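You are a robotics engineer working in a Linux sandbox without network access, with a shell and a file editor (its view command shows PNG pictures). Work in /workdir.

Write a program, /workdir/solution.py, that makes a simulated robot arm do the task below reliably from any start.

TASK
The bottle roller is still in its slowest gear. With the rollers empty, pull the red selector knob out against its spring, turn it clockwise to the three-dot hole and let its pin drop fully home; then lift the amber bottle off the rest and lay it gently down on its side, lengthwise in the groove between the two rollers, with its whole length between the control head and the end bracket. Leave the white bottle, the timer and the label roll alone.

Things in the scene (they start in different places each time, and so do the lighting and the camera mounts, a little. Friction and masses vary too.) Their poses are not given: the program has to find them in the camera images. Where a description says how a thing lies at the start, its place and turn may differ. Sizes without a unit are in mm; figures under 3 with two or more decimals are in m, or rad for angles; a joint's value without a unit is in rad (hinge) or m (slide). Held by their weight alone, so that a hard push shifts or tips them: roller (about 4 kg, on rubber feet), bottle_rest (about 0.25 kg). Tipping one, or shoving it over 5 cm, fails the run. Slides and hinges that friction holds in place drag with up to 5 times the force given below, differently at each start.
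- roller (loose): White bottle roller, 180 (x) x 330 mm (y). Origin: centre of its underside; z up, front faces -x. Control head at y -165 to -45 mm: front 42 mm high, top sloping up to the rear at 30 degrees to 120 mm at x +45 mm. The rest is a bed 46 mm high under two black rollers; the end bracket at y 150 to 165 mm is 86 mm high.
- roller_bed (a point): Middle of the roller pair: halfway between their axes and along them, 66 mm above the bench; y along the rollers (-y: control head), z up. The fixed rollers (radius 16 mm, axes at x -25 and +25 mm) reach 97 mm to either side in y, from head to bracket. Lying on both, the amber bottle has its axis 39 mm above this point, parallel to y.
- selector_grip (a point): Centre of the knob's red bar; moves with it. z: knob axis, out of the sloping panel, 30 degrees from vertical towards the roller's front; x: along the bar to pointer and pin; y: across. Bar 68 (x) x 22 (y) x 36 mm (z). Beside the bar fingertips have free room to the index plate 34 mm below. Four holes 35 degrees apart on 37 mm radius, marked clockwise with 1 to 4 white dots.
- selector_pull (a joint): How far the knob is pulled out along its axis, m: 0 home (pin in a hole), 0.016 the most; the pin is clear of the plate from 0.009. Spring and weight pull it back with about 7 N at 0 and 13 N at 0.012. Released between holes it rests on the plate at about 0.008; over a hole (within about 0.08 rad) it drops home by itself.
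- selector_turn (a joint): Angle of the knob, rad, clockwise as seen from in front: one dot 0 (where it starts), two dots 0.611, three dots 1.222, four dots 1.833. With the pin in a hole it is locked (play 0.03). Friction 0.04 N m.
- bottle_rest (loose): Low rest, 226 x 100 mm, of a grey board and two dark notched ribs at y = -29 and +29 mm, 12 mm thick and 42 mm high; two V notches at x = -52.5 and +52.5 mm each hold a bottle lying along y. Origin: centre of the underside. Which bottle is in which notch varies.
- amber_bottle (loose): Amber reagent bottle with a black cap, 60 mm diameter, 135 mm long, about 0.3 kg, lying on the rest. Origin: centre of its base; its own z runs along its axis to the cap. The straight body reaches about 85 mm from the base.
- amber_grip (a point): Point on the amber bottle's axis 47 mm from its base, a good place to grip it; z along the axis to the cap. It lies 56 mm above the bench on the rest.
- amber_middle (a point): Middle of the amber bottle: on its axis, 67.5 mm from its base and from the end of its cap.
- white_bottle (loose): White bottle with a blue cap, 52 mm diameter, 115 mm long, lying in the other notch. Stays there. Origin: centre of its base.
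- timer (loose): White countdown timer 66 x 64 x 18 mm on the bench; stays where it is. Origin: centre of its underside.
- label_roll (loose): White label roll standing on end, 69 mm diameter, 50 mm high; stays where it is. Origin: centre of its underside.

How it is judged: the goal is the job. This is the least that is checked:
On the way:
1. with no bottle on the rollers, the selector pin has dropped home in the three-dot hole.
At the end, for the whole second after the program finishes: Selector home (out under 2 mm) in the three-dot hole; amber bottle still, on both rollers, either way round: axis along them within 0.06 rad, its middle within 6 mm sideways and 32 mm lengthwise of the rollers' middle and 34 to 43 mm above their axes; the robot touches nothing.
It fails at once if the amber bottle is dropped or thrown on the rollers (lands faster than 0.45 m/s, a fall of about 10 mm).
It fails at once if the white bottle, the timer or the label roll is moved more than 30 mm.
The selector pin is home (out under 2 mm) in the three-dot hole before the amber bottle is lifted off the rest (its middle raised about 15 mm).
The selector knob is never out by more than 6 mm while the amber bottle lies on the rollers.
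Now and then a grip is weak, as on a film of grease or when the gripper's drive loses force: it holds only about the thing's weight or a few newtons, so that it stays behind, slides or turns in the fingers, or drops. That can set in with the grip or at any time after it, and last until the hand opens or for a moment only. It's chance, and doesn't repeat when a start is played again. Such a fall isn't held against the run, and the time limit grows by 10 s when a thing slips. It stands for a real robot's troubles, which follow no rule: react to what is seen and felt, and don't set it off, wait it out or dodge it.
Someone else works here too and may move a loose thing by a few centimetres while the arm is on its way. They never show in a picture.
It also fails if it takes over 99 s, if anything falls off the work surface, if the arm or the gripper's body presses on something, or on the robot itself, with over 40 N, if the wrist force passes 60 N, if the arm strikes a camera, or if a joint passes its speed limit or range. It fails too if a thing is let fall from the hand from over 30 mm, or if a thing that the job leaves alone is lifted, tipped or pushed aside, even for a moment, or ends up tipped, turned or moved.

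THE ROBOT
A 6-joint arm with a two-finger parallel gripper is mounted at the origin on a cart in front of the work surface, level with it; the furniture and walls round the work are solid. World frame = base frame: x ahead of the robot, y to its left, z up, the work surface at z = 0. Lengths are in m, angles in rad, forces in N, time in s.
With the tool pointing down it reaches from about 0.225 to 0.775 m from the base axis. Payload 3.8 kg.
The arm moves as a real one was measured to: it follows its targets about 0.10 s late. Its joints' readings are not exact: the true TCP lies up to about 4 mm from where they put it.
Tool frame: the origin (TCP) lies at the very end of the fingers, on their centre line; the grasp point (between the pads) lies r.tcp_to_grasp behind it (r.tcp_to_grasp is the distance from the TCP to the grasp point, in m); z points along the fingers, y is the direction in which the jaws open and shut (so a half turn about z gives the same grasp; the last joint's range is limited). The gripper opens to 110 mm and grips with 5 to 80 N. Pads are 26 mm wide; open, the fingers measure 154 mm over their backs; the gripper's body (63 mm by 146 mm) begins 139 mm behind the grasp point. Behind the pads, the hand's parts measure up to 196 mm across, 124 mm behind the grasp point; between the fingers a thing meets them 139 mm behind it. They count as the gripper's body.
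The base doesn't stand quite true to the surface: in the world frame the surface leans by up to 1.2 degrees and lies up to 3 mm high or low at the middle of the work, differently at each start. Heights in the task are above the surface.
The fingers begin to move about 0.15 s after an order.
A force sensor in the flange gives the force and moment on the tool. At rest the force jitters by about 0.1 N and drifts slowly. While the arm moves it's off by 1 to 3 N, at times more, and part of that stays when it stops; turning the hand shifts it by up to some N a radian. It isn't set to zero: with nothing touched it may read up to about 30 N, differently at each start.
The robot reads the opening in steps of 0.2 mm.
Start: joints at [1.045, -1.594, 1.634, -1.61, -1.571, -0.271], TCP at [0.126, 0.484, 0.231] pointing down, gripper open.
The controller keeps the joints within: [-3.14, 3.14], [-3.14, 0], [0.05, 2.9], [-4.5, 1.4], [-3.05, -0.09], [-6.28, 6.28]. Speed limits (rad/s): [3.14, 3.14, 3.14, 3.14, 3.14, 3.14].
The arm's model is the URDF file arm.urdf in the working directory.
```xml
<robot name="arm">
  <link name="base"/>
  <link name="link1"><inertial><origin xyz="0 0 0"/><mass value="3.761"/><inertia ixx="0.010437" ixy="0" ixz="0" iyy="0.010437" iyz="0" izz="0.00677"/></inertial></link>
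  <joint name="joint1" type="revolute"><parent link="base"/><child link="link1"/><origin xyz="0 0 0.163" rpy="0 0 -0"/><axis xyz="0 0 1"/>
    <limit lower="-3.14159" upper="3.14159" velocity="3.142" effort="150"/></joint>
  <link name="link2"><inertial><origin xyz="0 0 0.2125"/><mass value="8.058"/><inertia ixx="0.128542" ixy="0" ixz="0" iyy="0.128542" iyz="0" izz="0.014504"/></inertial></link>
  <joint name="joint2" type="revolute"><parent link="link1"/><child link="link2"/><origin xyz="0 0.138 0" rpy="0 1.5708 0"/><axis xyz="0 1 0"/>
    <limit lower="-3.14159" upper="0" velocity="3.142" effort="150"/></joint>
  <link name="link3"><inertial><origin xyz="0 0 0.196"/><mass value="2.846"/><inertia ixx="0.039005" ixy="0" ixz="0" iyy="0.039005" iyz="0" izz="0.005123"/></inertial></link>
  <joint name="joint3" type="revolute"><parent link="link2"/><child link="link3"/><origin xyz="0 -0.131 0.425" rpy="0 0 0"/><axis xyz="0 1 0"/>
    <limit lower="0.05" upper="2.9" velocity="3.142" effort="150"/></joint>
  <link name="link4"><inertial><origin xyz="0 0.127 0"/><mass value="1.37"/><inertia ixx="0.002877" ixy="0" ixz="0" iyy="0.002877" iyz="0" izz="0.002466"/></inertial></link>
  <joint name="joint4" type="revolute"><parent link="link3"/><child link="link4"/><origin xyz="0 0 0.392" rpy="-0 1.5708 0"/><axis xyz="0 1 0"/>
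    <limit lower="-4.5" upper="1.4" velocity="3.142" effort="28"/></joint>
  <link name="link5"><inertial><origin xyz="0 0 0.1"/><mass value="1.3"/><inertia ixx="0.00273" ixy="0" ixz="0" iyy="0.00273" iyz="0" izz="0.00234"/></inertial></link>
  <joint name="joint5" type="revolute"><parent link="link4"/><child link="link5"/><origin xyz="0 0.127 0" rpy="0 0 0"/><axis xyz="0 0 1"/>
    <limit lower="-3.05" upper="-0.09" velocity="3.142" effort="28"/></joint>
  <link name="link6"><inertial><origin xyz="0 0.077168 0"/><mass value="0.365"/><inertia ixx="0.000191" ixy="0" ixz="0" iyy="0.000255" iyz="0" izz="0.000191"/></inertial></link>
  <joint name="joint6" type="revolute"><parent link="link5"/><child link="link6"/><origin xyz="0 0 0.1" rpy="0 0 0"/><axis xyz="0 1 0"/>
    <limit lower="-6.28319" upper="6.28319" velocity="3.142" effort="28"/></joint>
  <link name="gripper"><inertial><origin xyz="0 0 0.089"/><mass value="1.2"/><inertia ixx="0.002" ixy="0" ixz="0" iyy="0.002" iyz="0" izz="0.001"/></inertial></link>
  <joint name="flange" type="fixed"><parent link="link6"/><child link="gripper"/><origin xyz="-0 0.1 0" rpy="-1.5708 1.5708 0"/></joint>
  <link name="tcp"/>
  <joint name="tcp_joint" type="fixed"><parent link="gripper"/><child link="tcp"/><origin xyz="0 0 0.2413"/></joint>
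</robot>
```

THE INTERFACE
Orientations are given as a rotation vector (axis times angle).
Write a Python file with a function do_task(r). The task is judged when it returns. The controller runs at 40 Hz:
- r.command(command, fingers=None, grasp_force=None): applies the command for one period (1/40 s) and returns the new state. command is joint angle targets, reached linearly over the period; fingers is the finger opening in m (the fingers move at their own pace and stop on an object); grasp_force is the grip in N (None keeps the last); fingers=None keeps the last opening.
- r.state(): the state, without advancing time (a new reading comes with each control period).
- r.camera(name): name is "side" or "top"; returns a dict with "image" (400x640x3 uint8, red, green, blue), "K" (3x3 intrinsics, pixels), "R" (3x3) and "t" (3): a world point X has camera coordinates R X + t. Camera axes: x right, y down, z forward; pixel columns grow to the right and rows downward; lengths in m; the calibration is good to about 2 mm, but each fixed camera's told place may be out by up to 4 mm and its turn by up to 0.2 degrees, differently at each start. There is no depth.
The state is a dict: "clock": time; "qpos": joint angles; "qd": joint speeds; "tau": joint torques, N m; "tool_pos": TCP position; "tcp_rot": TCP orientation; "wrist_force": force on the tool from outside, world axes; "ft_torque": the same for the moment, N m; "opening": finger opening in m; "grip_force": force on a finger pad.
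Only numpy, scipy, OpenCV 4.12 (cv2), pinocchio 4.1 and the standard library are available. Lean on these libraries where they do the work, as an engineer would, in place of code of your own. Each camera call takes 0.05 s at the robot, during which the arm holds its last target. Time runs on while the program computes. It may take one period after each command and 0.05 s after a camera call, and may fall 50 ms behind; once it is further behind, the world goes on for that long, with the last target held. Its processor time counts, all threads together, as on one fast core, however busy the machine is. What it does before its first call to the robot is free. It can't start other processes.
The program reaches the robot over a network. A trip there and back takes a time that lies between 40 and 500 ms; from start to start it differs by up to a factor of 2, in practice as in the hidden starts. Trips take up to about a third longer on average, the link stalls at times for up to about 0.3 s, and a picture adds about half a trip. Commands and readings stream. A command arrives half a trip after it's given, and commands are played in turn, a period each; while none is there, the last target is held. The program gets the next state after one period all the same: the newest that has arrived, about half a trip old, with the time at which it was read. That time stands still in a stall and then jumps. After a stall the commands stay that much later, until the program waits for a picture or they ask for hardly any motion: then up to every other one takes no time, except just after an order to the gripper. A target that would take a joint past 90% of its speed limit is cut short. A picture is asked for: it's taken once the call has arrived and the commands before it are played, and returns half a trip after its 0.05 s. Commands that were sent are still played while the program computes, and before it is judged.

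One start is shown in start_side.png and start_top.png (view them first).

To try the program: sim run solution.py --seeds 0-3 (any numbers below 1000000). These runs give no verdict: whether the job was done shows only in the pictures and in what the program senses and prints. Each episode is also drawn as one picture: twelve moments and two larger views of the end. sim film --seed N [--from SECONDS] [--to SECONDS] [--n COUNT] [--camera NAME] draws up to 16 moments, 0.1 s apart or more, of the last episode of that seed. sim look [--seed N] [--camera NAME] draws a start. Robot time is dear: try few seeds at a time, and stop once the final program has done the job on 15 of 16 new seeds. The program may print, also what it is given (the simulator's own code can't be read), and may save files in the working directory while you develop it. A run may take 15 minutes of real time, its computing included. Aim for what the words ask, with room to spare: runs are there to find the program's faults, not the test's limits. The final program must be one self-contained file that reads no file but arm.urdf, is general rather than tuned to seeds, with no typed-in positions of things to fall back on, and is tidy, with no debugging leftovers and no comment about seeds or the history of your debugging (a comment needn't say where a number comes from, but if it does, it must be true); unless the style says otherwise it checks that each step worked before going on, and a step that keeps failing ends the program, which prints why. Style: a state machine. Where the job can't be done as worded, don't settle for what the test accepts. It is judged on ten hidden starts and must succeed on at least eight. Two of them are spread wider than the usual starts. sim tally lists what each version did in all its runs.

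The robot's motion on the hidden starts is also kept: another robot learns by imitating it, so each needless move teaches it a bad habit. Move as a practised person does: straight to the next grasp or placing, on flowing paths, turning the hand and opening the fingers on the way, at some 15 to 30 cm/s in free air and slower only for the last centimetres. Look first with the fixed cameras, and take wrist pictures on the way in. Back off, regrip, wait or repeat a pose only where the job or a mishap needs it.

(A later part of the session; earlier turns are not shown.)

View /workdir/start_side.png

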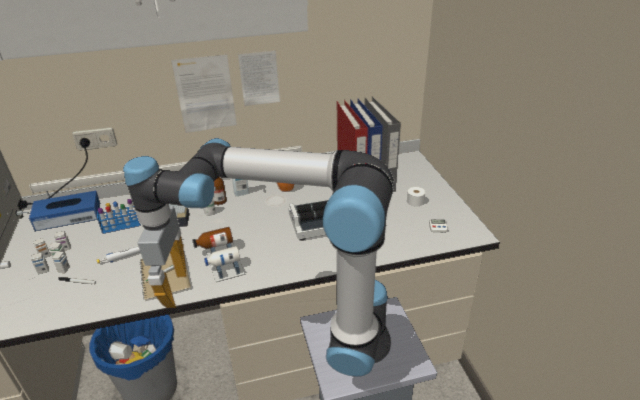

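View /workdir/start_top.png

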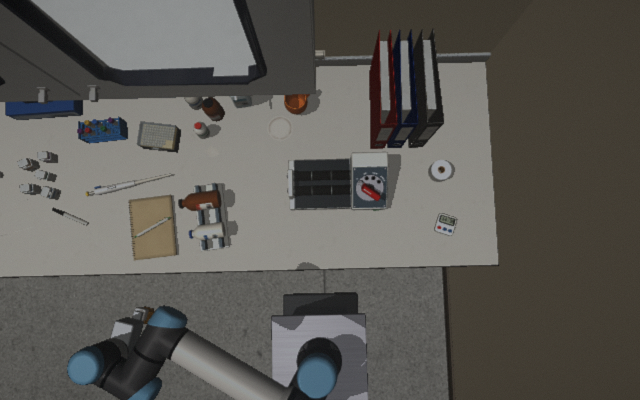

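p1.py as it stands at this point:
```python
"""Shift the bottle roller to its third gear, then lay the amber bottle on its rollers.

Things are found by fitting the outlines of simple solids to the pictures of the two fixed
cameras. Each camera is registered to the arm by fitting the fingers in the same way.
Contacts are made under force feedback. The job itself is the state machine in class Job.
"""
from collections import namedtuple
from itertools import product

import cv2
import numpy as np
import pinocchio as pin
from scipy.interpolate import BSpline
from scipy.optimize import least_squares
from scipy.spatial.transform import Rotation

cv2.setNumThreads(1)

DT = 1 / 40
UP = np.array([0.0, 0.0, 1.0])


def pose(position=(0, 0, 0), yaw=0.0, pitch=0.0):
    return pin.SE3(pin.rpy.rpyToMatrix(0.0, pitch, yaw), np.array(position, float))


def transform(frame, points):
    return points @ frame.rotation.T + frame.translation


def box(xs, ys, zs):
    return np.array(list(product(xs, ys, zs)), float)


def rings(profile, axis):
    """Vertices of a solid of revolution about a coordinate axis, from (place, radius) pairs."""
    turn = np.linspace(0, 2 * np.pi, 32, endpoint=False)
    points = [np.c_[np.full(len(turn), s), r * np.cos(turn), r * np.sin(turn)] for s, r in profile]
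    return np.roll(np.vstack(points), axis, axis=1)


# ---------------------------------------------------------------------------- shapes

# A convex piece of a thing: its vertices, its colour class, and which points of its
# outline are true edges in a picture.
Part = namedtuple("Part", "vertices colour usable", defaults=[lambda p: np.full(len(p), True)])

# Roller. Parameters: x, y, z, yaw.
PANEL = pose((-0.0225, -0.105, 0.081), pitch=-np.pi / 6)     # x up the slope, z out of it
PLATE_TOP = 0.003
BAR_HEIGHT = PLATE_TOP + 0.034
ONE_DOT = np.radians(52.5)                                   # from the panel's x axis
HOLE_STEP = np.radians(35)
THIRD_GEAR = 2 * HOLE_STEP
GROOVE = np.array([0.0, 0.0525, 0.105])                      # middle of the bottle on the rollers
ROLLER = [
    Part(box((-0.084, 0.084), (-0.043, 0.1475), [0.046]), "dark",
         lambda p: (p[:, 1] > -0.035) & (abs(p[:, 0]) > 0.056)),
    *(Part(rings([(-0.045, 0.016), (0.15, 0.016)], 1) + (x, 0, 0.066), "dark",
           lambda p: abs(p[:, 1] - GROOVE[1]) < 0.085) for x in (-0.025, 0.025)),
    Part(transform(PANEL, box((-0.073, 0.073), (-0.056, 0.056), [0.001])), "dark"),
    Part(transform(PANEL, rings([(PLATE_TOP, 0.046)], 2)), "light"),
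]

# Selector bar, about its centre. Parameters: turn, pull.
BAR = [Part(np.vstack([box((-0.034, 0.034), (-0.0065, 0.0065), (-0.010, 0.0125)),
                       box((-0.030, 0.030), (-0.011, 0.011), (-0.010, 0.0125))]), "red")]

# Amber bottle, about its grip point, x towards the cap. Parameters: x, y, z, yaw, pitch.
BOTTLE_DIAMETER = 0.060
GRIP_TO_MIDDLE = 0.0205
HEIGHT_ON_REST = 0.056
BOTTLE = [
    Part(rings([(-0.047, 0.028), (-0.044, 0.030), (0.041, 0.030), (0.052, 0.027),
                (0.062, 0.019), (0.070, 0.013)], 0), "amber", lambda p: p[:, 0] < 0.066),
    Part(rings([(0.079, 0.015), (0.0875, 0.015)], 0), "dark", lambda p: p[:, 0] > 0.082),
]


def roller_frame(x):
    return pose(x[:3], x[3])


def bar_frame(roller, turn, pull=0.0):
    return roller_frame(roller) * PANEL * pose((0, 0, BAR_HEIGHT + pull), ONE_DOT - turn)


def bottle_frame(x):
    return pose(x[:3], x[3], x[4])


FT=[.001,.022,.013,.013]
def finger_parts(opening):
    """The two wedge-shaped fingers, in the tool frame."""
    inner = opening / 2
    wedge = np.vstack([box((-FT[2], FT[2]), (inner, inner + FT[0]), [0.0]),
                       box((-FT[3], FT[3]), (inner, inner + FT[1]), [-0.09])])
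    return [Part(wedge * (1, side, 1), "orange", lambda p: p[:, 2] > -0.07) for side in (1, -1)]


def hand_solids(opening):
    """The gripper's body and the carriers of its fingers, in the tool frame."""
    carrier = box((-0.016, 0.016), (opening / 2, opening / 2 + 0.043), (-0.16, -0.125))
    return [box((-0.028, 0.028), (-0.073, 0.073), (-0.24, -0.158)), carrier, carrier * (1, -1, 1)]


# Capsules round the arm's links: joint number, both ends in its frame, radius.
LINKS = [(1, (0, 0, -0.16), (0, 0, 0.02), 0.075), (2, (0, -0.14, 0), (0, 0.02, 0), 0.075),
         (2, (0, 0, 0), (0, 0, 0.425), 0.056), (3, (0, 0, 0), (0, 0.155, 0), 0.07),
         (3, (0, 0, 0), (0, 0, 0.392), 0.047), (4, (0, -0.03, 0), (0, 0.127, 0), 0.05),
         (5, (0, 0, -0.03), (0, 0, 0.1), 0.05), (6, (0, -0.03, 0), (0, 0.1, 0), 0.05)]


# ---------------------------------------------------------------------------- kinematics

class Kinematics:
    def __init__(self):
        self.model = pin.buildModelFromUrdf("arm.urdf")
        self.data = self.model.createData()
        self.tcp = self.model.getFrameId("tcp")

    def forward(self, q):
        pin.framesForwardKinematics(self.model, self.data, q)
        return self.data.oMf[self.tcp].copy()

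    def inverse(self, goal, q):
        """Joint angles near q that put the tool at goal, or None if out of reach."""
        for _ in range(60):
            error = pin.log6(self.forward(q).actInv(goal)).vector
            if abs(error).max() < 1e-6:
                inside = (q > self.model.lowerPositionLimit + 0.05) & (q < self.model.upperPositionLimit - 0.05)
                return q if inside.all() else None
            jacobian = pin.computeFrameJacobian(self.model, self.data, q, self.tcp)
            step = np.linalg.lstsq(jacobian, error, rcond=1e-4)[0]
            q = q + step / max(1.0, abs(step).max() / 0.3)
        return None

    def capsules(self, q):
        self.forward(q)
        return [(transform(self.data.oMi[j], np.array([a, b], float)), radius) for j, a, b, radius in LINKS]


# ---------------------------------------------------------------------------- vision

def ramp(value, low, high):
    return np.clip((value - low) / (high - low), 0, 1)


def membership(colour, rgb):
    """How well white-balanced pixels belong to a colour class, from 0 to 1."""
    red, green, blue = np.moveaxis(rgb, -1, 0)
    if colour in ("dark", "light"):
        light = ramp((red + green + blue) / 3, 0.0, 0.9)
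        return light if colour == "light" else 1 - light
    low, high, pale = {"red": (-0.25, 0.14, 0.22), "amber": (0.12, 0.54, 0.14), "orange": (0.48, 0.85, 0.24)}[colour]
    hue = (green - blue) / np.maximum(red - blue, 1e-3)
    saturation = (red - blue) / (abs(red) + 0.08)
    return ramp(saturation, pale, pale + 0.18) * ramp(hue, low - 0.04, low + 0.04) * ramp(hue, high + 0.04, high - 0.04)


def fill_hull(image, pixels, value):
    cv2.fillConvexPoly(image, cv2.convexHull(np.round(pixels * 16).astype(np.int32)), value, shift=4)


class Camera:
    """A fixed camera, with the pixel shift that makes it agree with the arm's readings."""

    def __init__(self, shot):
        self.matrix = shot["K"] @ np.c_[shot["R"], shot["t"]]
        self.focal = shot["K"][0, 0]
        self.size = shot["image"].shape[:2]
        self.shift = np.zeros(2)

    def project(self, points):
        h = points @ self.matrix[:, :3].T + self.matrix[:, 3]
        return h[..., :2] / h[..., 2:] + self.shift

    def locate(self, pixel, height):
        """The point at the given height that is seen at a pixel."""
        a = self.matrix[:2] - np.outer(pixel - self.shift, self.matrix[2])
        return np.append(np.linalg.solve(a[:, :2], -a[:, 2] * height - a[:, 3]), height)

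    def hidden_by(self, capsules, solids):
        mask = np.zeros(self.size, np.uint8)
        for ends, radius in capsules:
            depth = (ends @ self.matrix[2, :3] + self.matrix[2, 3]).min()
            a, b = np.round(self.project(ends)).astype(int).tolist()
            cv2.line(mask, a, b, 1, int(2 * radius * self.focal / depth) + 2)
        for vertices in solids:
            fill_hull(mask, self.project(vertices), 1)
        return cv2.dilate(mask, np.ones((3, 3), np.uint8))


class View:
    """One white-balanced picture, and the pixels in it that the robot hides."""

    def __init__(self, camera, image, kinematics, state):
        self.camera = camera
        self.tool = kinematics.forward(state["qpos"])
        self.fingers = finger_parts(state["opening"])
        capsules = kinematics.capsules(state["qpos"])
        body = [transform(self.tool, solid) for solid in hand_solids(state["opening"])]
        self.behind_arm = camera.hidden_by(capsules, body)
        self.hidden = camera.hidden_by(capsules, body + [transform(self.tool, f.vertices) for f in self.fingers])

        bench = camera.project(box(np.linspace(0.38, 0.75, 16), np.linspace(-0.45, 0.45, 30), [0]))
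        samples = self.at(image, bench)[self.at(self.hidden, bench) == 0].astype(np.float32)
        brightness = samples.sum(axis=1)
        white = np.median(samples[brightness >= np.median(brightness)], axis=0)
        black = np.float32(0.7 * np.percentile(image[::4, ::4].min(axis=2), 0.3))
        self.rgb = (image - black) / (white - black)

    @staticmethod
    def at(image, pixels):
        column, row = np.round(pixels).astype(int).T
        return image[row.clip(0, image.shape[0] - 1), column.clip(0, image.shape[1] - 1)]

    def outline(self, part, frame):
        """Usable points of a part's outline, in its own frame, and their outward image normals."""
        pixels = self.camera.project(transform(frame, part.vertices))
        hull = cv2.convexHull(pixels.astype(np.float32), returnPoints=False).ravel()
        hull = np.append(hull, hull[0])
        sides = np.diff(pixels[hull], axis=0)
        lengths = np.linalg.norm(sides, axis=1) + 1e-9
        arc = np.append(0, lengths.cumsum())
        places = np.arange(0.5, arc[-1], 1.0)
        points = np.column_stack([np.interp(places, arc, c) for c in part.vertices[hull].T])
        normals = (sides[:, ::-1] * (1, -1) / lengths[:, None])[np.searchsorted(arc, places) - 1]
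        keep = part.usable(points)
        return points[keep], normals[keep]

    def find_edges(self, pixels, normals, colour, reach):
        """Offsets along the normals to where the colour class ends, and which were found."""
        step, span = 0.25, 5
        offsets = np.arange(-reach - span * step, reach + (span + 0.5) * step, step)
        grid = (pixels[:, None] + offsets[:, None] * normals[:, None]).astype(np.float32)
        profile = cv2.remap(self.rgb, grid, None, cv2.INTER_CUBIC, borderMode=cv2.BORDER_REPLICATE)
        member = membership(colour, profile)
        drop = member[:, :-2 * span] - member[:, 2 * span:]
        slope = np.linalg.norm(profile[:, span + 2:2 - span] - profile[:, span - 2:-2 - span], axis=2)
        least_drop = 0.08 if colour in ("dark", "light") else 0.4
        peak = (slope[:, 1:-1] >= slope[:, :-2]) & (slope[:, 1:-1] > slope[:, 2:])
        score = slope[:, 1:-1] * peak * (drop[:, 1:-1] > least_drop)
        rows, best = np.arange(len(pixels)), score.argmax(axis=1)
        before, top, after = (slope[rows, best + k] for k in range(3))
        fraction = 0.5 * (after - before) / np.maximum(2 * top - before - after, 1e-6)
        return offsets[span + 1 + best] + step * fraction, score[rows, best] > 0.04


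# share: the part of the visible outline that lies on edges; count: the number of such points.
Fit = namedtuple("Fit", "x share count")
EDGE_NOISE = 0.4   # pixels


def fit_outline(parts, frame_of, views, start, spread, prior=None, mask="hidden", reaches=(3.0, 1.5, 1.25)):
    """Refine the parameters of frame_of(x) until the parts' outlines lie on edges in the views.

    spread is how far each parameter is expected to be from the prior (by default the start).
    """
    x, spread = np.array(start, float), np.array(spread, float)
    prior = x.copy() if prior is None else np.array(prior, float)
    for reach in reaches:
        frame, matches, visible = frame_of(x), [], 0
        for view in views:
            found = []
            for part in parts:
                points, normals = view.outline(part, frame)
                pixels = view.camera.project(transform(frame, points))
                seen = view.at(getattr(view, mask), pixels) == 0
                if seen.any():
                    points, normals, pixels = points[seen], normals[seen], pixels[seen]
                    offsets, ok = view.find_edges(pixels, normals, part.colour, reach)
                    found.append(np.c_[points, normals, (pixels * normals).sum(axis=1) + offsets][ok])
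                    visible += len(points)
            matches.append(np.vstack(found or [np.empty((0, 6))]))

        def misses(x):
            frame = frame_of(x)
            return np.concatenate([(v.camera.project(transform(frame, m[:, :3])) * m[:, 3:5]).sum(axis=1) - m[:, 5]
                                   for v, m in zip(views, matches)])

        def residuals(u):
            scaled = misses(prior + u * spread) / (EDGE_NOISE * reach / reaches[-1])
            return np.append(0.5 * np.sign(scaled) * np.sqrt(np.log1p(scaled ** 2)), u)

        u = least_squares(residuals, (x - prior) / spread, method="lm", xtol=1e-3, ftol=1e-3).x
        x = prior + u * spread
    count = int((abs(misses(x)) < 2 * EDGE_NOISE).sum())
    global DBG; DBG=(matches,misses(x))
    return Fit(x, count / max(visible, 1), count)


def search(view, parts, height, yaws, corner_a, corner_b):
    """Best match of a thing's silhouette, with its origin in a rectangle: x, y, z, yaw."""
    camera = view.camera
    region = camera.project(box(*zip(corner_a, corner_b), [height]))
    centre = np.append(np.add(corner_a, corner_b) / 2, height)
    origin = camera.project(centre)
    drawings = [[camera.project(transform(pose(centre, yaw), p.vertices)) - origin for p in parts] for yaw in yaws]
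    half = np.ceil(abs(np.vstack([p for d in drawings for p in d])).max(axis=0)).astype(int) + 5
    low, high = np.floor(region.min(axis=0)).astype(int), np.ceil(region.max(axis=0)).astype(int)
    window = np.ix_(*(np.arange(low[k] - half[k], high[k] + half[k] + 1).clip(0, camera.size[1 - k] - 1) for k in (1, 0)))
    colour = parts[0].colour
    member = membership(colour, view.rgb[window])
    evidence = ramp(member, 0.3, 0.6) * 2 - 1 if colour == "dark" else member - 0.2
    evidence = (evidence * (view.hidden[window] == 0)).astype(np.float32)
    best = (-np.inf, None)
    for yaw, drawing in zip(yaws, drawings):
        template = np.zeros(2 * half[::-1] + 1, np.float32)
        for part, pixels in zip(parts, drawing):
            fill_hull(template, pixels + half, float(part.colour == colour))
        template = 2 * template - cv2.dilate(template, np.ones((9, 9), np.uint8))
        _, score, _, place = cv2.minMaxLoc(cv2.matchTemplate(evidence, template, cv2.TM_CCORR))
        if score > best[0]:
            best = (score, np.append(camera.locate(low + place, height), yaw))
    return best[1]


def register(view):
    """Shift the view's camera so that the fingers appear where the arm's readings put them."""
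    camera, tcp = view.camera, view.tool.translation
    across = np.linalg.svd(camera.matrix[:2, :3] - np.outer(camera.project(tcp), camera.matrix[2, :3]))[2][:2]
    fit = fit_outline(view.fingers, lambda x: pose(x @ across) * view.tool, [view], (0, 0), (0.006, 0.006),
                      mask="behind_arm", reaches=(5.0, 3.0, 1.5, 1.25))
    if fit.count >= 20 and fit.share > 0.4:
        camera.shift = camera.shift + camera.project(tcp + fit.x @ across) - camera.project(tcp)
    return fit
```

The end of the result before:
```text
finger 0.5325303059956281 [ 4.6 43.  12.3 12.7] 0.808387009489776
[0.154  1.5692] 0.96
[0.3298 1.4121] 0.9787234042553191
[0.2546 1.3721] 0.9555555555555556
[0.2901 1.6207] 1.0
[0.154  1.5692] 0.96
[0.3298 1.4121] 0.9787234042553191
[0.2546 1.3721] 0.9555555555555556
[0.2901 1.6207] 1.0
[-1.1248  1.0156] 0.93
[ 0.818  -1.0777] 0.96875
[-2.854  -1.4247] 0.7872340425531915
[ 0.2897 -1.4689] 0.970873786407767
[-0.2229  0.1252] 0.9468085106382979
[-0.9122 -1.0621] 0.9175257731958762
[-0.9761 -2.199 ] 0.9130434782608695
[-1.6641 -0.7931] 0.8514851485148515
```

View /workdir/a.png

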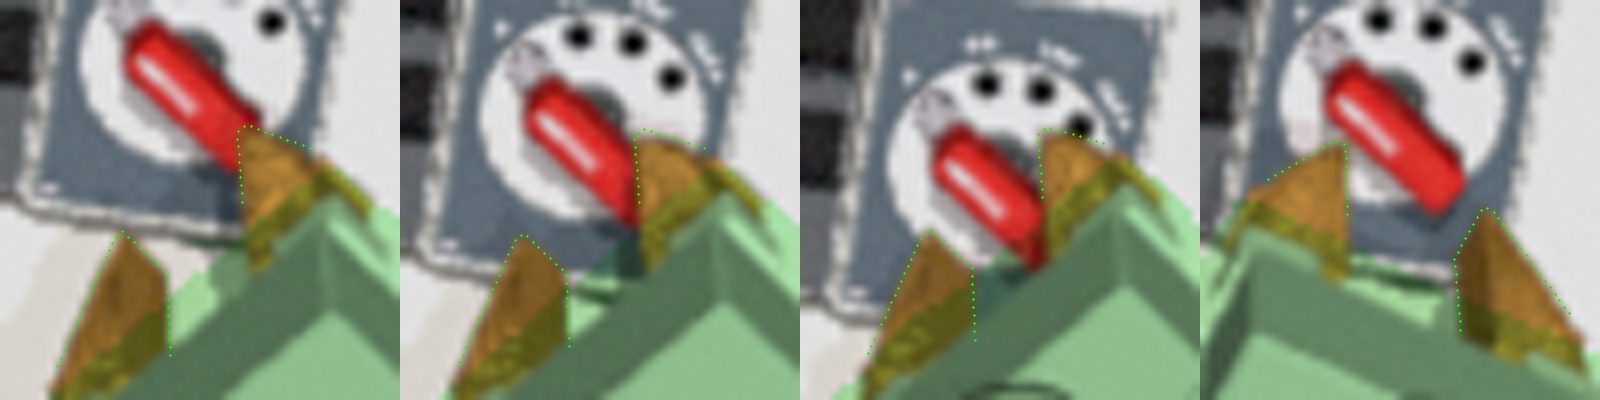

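```bash
cd /workdir; python3 - <<'E'
s=open('p1.py').read()
s=s.replace("FT=[.001,.022,.013,.013]\n","").replace('''box((-FT[2], FT[2]), (inner, inner + FT[0]), [0.0])''','box((-0.0125, 0.0125), (inner, inner + 0.0045), [0.0])').replace('box((-FT[3], FT[3]), (inner, inner + FT[1]), [-0.09])','box((-0.0125, 0.0125), (inner, inner + 0.043), [-0.09])')
s=s.replace("    global DBG; DBG=(matches,misses(x))\n","")
s=s.replace("from collections import namedtuple","from collections import Counter, deque, namedtuple").replace("from scipy.spatial.transform import Rotation\n","")
open('p1.py','w').write(s)
E
cat > p2.py <<'E'


# ---------------------------------------------------------------------------- motion

CRUISE, ACCELERATION, TURN_RATE = 0.28, 0.8, 1.5


class Abort(Exception):
    """The job cannot go on."""


def ease(u):
    u = np.clip(u, 0, 1)
    return u * u * (3 - 2 * u)


def plan(start, goal, via=(), speed=CRUISE, arrival=None, turning=(0.0, 1.0)):
    """Tool poses, one for each period, along a spline that rounds off the via points.

    arrival is a speed for the last centimetre; turning is the part of the path in which the hand turns.
    """
    corners = np.array([start.translation, *via, goal.translation])
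    degree = min(2, len(corners) - 1)
    knots = np.r_[np.zeros(degree), np.linspace(0, 1, len(corners) - degree + 1), np.ones(degree)]
    points = BSpline(knots, corners, degree)(np.linspace(0, 1, 200))
    arc = np.append(0, (np.linalg.norm(np.diff(points, axis=0), axis=1) + 1e-8).cumsum())
    length = arc[-1]
    turn = pin.log3(start.rotation.T @ goal.rotation)
    speed = min(speed, TURN_RATE * length * (turning[1] - turning[0]) / (np.linalg.norm(turn) + 1e-9))
    middle = (arc[1:] + arc[:-1]) / 2
    pace = np.minimum(speed, np.sqrt(2 * ACCELERATION * np.minimum(middle, length - middle)))
    if arrival:
        pace = np.minimum(pace, np.sqrt(arrival ** 2 + ACCELERATION * np.maximum(length - middle - 0.01, 0)))
    times = np.append(0, (np.diff(arc) / pace).cumsum())
    smoothing = 5
    along = np.interp(np.arange(2 - smoothing, times[-1] / DT + smoothing) * DT, times, arc)
    along = np.convolve(along, np.ones(smoothing) / smoothing, "valid")
    positions = np.column_stack([np.interp(along, arc, c) for c in points.T])
    shares = ease((along / length - turning[0]) / (turning[1] - turning[0]))
    return [pin.SE3(start.rotation @ pin.exp3(turn * u), p) for p, u in zip(positions, shares)]


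def shifted(frame, offset):
    return pin.SE3(frame.rotation, frame.translation + offset)


def give_way(force, gain, deadband):
    """One period's displacement in the direction of a force."""
    size = np.linalg.norm(force)
    return force / max(size, 1e-9) * min(gain * max(size - deadband, 0.0), 0.008) * DT


class Arm:
    """Streams tool poses to the robot and keeps its latest readings."""

    def __init__(self, robot, kinematics):
        self.robot, self.kinematics = robot, kinematics
        self.state = robot.state()
        self.q = np.array(self.state["qpos"])
        self.target = kinematics.forward(self.q)
        self.forces = deque([self.state["wrist_force"]], maxlen=3)
        self.bias = np.array(self.state["wrist_force"])
        self.gap, self.squeeze = None, None
        self.cameras = {}

    @property
    def force(self):
        return np.mean(self.forces, axis=0) - self.bias

    @property
    def opening(self):
        return self.state["opening"]

    def tare(self):
        self.bias = np.mean(self.forces, axis=0)

    def set_fingers(self, gap, squeeze=None):
        self.gap, self.squeeze = gap, squeeze

    def step(self, target):
        q = self.kinematics.inverse(target, self.q)
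        if q is None or abs(q - self.q).max() > 2.7 * DT:
            raise Abort("the arm cannot follow the path to %s" % target.translation.round(3))
        self.q, self.target = q, target
        self.state = self.robot.command(q, self.gap, self.squeeze)
        self.forces.append(self.state["wrist_force"])

    def follow(self, poses, stop=lambda: False):
        """Play the poses. If stop() comes true, brake along them and return False."""
        for i, target in enumerate(poses):
            stride = np.linalg.norm(target.translation - self.target.translation)
            self.step(target)
            if stop():
                periods = int(stride / DT / (2 * ACCELERATION) / DT)
                for place in i + np.linspace(1, 0, periods + 2)[1:-1].cumsum():
                    if place < len(poses) - 1:
                        self.step(pin.SE3.Interpolate(poses[int(place)], poses[int(place) + 1], place % 1))
                return False
        return True

    def move(self, goal, stop=lambda: False, **path):
        return self.follow(plan(self.target, goal, **path), stop)

    def hold(self, seconds, until=lambda: False):
        """Stand still; return whether until() came true in time."""
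        return not self.follow([self.target] * round(seconds / DT), until)

    def caught_up(self):
        """Whether the readings, which come late, show the arm at its target."""
        return abs(self.state["qpos"] - self.q).max() < 0.002

    def nearest_grasp(self, frame):
        """Of the two tool poses that close across a frame's y axis from above, the one nearer the wrist's turn."""
        options = [frame * pin.SE3(np.diag(d), np.zeros(3)) for d in ([1.0, -1, -1], [-1.0, 1, -1])]
        solutions = [(self.kinematics.inverse(o, self.q), o) for o in options]
        solutions = [(abs(q[5] - self.q[5]), o) for q, o in solutions if q is not None]
        if not solutions:
            raise Abort("%s is out of reach" % frame.translation.round(3))
        return min(solutions, key=lambda s: s[0])[1]

    def look(self, name):
        shot = self.robot.camera(name)
        self.state = self.robot.state()
        self.forces.extend([self.state["wrist_force"]] * 2)
        if name not in self.cameras:
            self.cameras[name] = Camera(shot)
        return View(self.cameras[name], shot["image"], self.kinematics, self.state)


# ---------------------------------------------------------------------------- the job

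WORK_AREA = (0.30, -0.42), (0.77, 0.58)
KNOB_GAP, KNOB_SQUEEZE = 0.052, 40.0
KNOB_DEPTH, KNOB_HOVER = 0.012, 0.072     # fingertips past the bar's centre; stand-off from there
KNOB_OUT = 0.0125
BOTTLE_GAP, BOTTLE_SQUEEZE = 0.084, 30.0
BOTTLE_DEPTH, BOTTLE_HOVER = 0.015, 0.085
CARRY_HEIGHT = 0.150                      # of the bottle's axis
BUMP = 12.0                               # force that means an unexpected contact
TRIES = 5


class Job:
    """Each state is a method that does one step, checks it and returns the next state."""

    def __init__(self, robot):
        self.arm = Arm(robot, Kinematics())
        self.failures = Counter()
        self.roller = self.bottle = None      # pose parameters
        self.turn = self.pull = 0.0           # selector
        self.first_views = self.top_view = None
        self.in_hand = None                   # the tool's pose in the frame of what it grips

    def run(self):
        state = self.survey
        while state:
            self.report(state.__name__)
            state = state()

    def report(self, text):
        print("%5.1f s  %s" % (self.arm.state["clock"], text))

    def retry(self, reason, state):
        self.failures[reason] += 1
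        if self.failures[reason] >= TRIES:
            raise Abort("%s, %d times" % (reason, TRIES))
        self.report(reason)
        return state

    def find_roller(self, view):
        """Update the roller's pose from a top view; return whether it was found."""
        height = 0.0 if self.roller is None else self.roller[2]
        if self.roller is None:
            start = search(view, ROLLER, height, np.arange(-1.0, 1.01, 0.1), *WORK_AREA)
        else:
            start = search(view, ROLLER, height, self.roller[3] + np.arange(-0.25, 0.26, 0.05),
                           self.roller[:2] - 0.06, self.roller[:2] + 0.06)
        fit = fit_outline(ROLLER, roller_frame, [view], start, (0.02, 0.02, 1e-4, 0.1))
        print("roller", fit)
        if fit.share < 0.5 or fit.count < 80:
            return False
        self.roller = fit.x
        return True

    def find_selector(self, view):
        fits = [fit_outline(BAR, lambda x: bar_frame(self.roller, *x), [view], (self.turn + d, 0.002), (0.2, 0.008))
                for d in (0, -0.25, 0.25)]
        fit = max(fits, key=lambda f: f.count)
        print("bar", fit)
        if fit.share < 0.5 or fit.count < 15:
            return False
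        self.turn, self.pull = fit.x
        return True

    def find_bottle(self, view, height, near=None):
        """The bottle's pose in one view, given its height, or None."""
        if near is None:
            start = search(view, BOTTLE, height, np.arange(0, 2 * np.pi, 0.2), *WORK_AREA)
        else:
            start = search(view, BOTTLE, height, near[3] + np.arange(-0.6, 0.61, 0.1), near[:2] - 0.06, near[:2] + 0.06)
        fit = fit_outline(BOTTLE, bottle_frame, [view], np.append(start, 0), (0.02, 0.02, 1e-4, 0.2, 1e-3),
                          reaches=(4.0, 2.5, 1.25))
        print("bottle", fit)
        return fit.x if fit.share > 0.45 and fit.count >= 30 else None

    def survey(self):
        top, side = self.arm.look("top"), self.arm.look("side")
        print(register(side), side.camera.shift)
        self.bottle = self.find_bottle(top, HEIGHT_ON_REST)
        if self.bottle is None or not self.find_roller(top):
            return self.retry("cannot see the roller and the amber bottle", self.survey)
        self.first_views, self.first_bottle, self.first_roller = (top, side), self.bottle, self.roller
        return self.reach_knob

    def knob_grasp(self):
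        bar = bar_frame(self.roller, self.turn, self.pull)
        return self.arm.nearest_grasp(bar * pose((0, 0, -KNOB_DEPTH))), bar.rotation[:, 2]

    def reach_knob(self):
        arm = self.arm
        grasp, axis = self.knob_grasp()
        hover = shifted(grasp, axis * KNOB_HOVER)
        arm.set_fingers(KNOB_GAP)
        midway = (arm.target.translation + hover.translation) / 2
        arm.move(hover, via=[midway + (0.06, 0.03, 0.02), hover.translation + axis * 0.04 + (0, 0.03, 0)])
        return self.inspect_knob

    def inspect_knob(self):
        self.arm.hold(0.1)
        view = self.arm.look("top")
        print(register(view), view.camera.shift)
        if not (self.find_roller(view) and self.find_selector(view)):
            return self.retry("cannot see the selector", self.inspect_knob)
        return self.grip_knob

    def grip_knob(self):
        arm = self.arm
        self.pull = 0.0
        grasp, axis = self.knob_grasp()
        arm.tare()
        arm.move(grasp, via=[grasp.translation + axis * 0.05], speed=0.15, arrival=0.05, turning=(0, 0.6),
                 stop=lambda: np.linalg.norm(arm.force) > BUMP)
        arm.set_fingers(0.0, 15.0)
        arm.hold(0.2)
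        arm.tare()
        for _ in range(50):
            across = grasp.rotation[:, 1]
            arm.step(shifted(arm.target, give_way(across * (arm.force @ across), 2e-4, 1.5)))
        arm.set_fingers(0.0, KNOB_SQUEEZE)
        arm.hold(0.5)
        print("centred", grasp.actInv(arm.target).translation, arm.opening)
        start, offset = arm.target, np.zeros(3)
        for t in np.arange(0, 6, DT):
            f = arm.force
            offset += give_way(f - axis * (f @ axis), 2e-4, 2.5)
            out = KNOB_OUT * (ease(t / 0.8) - ease((t - 4.2) / 1.0))
            turn = (THIRD_GEAR - self.turn) * ease((t - 1.3) / 2.4)
            arm.step(shifted(start, axis * out + offset) * pose(yaw=turn))
        print("offset", grasp.rotation.T @ offset)
        arm.set_fingers(KNOB_GAP)
        arm.hold(0.4)
        self.turn = THIRD_GEAR
        self.top_view = view = arm.look("top")
        self.find_roller(view), self.find_selector(view)
        arm.move(shifted(arm.target, axis * KNOB_HOVER))
        arm.hold(0.1)
        self.top_view = view = arm.look("top")
        self.find_roller(view), self.find_selector(view)
        self.bottle = self.find_bottle(view, HEIGHT_ON_REST, self.bottle)
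        return self.reach_bottle

    def bottle_grasp(self):
        return self.arm.nearest_grasp(bottle_frame(self.bottle) * pose((0, 0, -BOTTLE_DEPTH)))

    def reach_bottle(self):
        arm = self.arm
        hover = shifted(self.bottle_grasp(), UP * BOTTLE_HOVER)
        arm.set_fingers(BOTTLE_GAP)
        arm.move(hover, via=[hover.translation + UP * 0.05])
        arm.hold(0.1)
        side = arm.look("side")
        print(register(side), side.camera.shift)
        f = fit_outline(BOTTLE, bottle_frame, self.first_views, self.first_bottle, (0.02, 0.02, 0.006, 0.2, 1e-3), reaches=(4, 2.5, 1.25))
        print("stereo", f)
        print("roller stereo", fit_outline(ROLLER[:3], roller_frame, self.first_views, self.first_roller, (0.02, 0.02, 0.006, 0.2)))
        self.find_bottle(self.top_view, f.x[2], self.bottle)
        self.bottle = self.find_bottle(side, f.x[2], self.bottle)
        grasp = self.bottle_grasp()
        arm.tare()
        arm.move(grasp, via=[grasp.translation + UP * 0.06], speed=0.15, arrival=0.05, turning=(0, 0.5),
                 stop=lambda: np.linalg.norm(arm.force) > BUMP)
        arm.set_fingers(0.0, BOTTLE_SQUEEZE)
        arm.hold(1.0)
        self.in_hand = bottle_frame(self.bottle).actInv(arm.target)
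        goal = roller_frame(self.roller) * pose(GROOVE, np.pi / 2) * pose((-GRIP_TO_MIDDLE, 0, 0)) * self.in_hand
        a, b = grasp.translation.copy(), goal.translation.copy()
        a[2] = b[2] = CARRY_HEIGHT - BOTTLE_DEPTH + 0.005
        arm.move(shifted(goal, UP * 0.015), via=[a, (a + b) / 2, b], turning=(0.2, 0.85))
        arm.hold(0.1)
        self.find_roller(arm.look("top"))
        arm.tare()
        arm.move(shifted(goal, -UP * 0.012), speed=0.01, stop=lambda: arm.force[2] > 2.5)
        arm.hold(1.0)
        print("touch", arm.target.translation - goal.translation, arm.force)
        arm.set_fingers(BOTTLE_GAP)
        arm.hold(0.6)
        p = arm.target.translation
        arm.move(shifted(arm.target, np.array([-0.2, 0, 0.08])), via=[p + UP * 0.09])
        self.find_bottle(arm.look("top"), 0.105)
        print(goal.translation, self.roller)


def do_task(r):
    job = Job(r)
    try:
        job.run()
    except Abort as reason:
        job.report("giving up: %s" % reason)
E
cat p1.py p2.py > solution.py
cat > dev.py <<'E'
import numpy as np, pickle, os
np.set_printoptions(precision=4,suppress=True,linewidth=200)
G={}; exec(compile(open('solution.py').read(),'solution.py','exec'),G)
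class Rec:
    def __init__(s,r): s.r=r; s.log=[]; s.pics=[]; s.tcp_to_grasp=r.tcp_to_grasp
    def state(s): return s.r.state()
    def command(s,q,f=None,g=None):
        st=s.r.command(q,f,g); s.log.append((np.array(q),f,g,st)); return st
    def camera(s,n):
        c=s.r.camera(n); s.pics.append((n,c,s.r.state())); return c
def do_task(r):
    R=Rec(r); k=len([f for f in os.listdir('data') if f.startswith('run')]); print('log',k)
    try: G['do_task'](R)
    finally: pickle.dump((R.log,R.pics),open('data/run%03d.pkl'%k,'wb'))
E
cat > lg.py <<'E'
import pickle,sys,numpy as np
from solution import *
np.set_printoptions(precision=1,suppress=True,linewidth=200,sign=' ',floatmode='fixed')
L,P=pickle.load(open('data/run%03d.pkl'%int(sys.argv[1]),'rb'));K=Kinematics()
a,b,st=float(sys.argv[2]),float(sys.argv[3]),int(sys.argv[4])
L=[l for l in L if a<=l[3]['clock']<=b]; s0=L[0][3]; T0=K.forward(s0['qpos']);R=T0.rotation
for q,f,g,s in L[::st]:
    c=T0.actInv(K.forward(q));m=T0.actInv(K.forward(s['qpos']))
    print('%.2f'%s['clock'],c.translation*1e3,m.translation*1e3,'%.2f'%pin.log3(m.rotation)[2],'F',R.T@(s['wrist_force']-s0['wrist_force']),'M',R.T@(s['ft_torque']-s0['ft_torque'])*100,f,g,'%.1f %.1f'%(s['opening']*1e3,s['grip_force']))
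E
sim run dev.py --seeds 3-4
```

```text
seed 3: ran (28.37 s, 0.28 s of it while the program computed)
  peaks (forces smoothed over 0.04 s; joint_speed as a share of its limit): {'wrist_N': 31.09, 'joint_speed': 0.31}; upsets: ['roller was moved 25 mm at 2.9 s']
  printed:
    log 0
      0.0 s  survey
    Fit(x=array([-0.0022, -0.0035]), share=0.970873786407767, count=100) [ 0.288  -1.4928]
    bottle Fit(x=array([0.6197, 0.1832, 0.056 , 1.3826, 0.    ]), share=0.8469387755102041, count=83)
    roller Fit(x=array([ 0.5545, -0.1158, -0.    ,  0.0357]), share=0.9118705035971223, count=507)
      0.5 s  reach_knob
      3.8 s  inspect_knob
    Fit(x=array([-0.0057, -0.0017]), share=0.9433962264150944, count=50) [ 1.8991 -0.2455]
    roller Fit(x=array([ 0.5411, -0.0883,  0.    ,  0.0347]), share=0.9041916167664671, count=453)
    bar Fit(x=array([0.0084, 0.0029]), share=0.84, count=42)
      4.2 s  grip_knob
    centred [0.     0.0011 0.    ] 0.019896999999999998
    offset [ 0.0012 -0.0013 -0.    ]
    roller Fit(x=array([ 0.5414, -0.0886,  0.    ,  0.036 ]), share=0.9142857142857143, count=416)
    bar Fit(x=array([1.2044, 0.0008]), share=0.9411764705882353, count=32)
    roller Fit(x=array([ 0.5415, -0.0883,  0.    ,  0.0368]), share=0.9035433070866141, count=459)
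    bar Fit(x=array([1.2046, 0.0013]), share=0.85, count=34)
    bottle Fit(x=array([0.619 , 0.1897, 0.056 , 1.3815, 0.    ]), share=0.8484848484848485, count=84)
     14.8 s  reach_bottle
    Fit(x=array([-0.0021, -0.0009]), share=0.7096774193548387, count=44) [ 0.9009 -1.5797]
    stereo Fit(x=array([0.6195, 0.1893, 0.0521, 1.3799, 0.    ]), share=0.8478260869565217, count=156)
    roller stereo Fit(x=array([ 0.5541, -0.1097, -0.0038,  0.0345]), share=0.8383084577114428, count=337)
    bottle Fit(x=array([0.6198, 0.1903, 0.0521, 1.3826, 0.    ]), share=0.8367346938775511, count=82)
    bottle Fit(x=array([ 0.6185,  0.1872,  0.0521,  1.3834, -0.    ]), share=0.7878787878787878, count=52)
    roller Fit(x=array([ 0.5415, -0.0882,  0.    ,  0.0336]), share=0.9162011173184358, count=164)
    touch [ 0.      0.     -0.0087] [-17.7906   0.8923  29.7345]
    bottle Fit(x=array([ 0.5388, -0.0546,  0.105 ,  1.5833,  0.    ]), share=0.7254901960784313, count=74)
    [ 0.5403 -0.0563  0.09  ] [ 0.5415 -0.0882  0.      0.0336]
seed 4: ran (28.77 s, 0.28 s of it while the program computed)
  peaks (forces smoothed over 0.04 s; joint_speed as a share of its limit): {'wrist_N': 23.87, 'joint_speed': 0.28}
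  printed:
    log 0
      0.0 s  survey
    Fit(x=array([ 0.0007, -0.    ]), share=0.9148936170212766, count=86) [-0.238   0.1161]
    bottle Fit(x=array([ 0.5852,  0.2961,  0.056 ,  1.0847, -0.    ]), share=0.8627450980392157, count=88)
    roller Fit(x=array([ 0.6119, -0.0776, -0.    , -0.1642]), share=0.8698752228163993, count=488)
      0.5 s  reach_knob
      3.8 s  inspect_knob
    Fit(x=array([-0.0014,  0.0046]), share=0.86, count=43) [0.2173 1.5294]
    roller Fit(x=array([ 0.617 , -0.0771, -0.    , -0.1655]), share=0.8799212598425197, count=447)
    bar Fit(x=array([-0.0356, -0.0004]), share=0.9722222222222222, count=35)
      4.2 s  grip_knob
    centred [ 0.      0.0002 -0.    ] 0.020094
    offset [-0.0012  0.0007 -0.    ]
    roller Fit(x=array([ 0.617 , -0.0772, -0.    , -0.1656]), share=0.8835164835164835, count=402)
    bar Fit(x=array([ 1.1819, -0.0006]), share=0.8333333333333334, count=30)
    roller Fit(x=array([ 0.617 , -0.0772, -0.    , -0.1653]), share=0.8740157480314961, count=444)
    bar Fit(x=array([ 1.195 , -0.0016]), share=0.9024390243902439, count=37)
    bottle Fit(x=array([0.5906, 0.2967, 0.056 , 1.0876, 0.    ]), share=0.8529411764705882, count=87)
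     14.9 s  reach_bottle
    Fit(x=array([-0.0008, -0.0005]), share=0.8987341772151899, count=71) [-0.0197 -0.0245]
    stereo Fit(x=array([0.5912, 0.2975, 0.0503, 1.0883, 0.    ]), share=0.8148148148148148, count=154)
    roller stereo Fit(x=array([ 0.6172, -0.0775, -0.0035, -0.171 ]), share=0.7548262548262549, count=391)
    bottle Fit(x=array([0.5913, 0.2977, 0.0503, 1.0868, 0.    ]), share=0.86, count=86)
    bottle Fit(x=array([ 0.5915,  0.2967,  0.0503,  1.1103, -0.    ]), share=0.7564102564102564, count=59)
    roller Fit(x=array([ 0.6172, -0.0774, -0.    , -0.166 ]), share=0.8958333333333334, count=129)
    touch [ 0.      0.     -0.0067] [-12.4086   1.3237  23.397 ]
    bottle Fit(x=array([ 0.6256, -0.0474,  0.105 ,  1.4143,  0.    ]), share=0.7029702970297029, count=71)
    [ 0.6223 -0.0456  0.09  ] [ 0.6172 -0.0774 -0.     -0.166 ]
seed 3 drawn, picture: /workdir/pics/film_12_3.png
seed 4 drawn, picture: /workdir/pics/film_12_4.png
2 run
```

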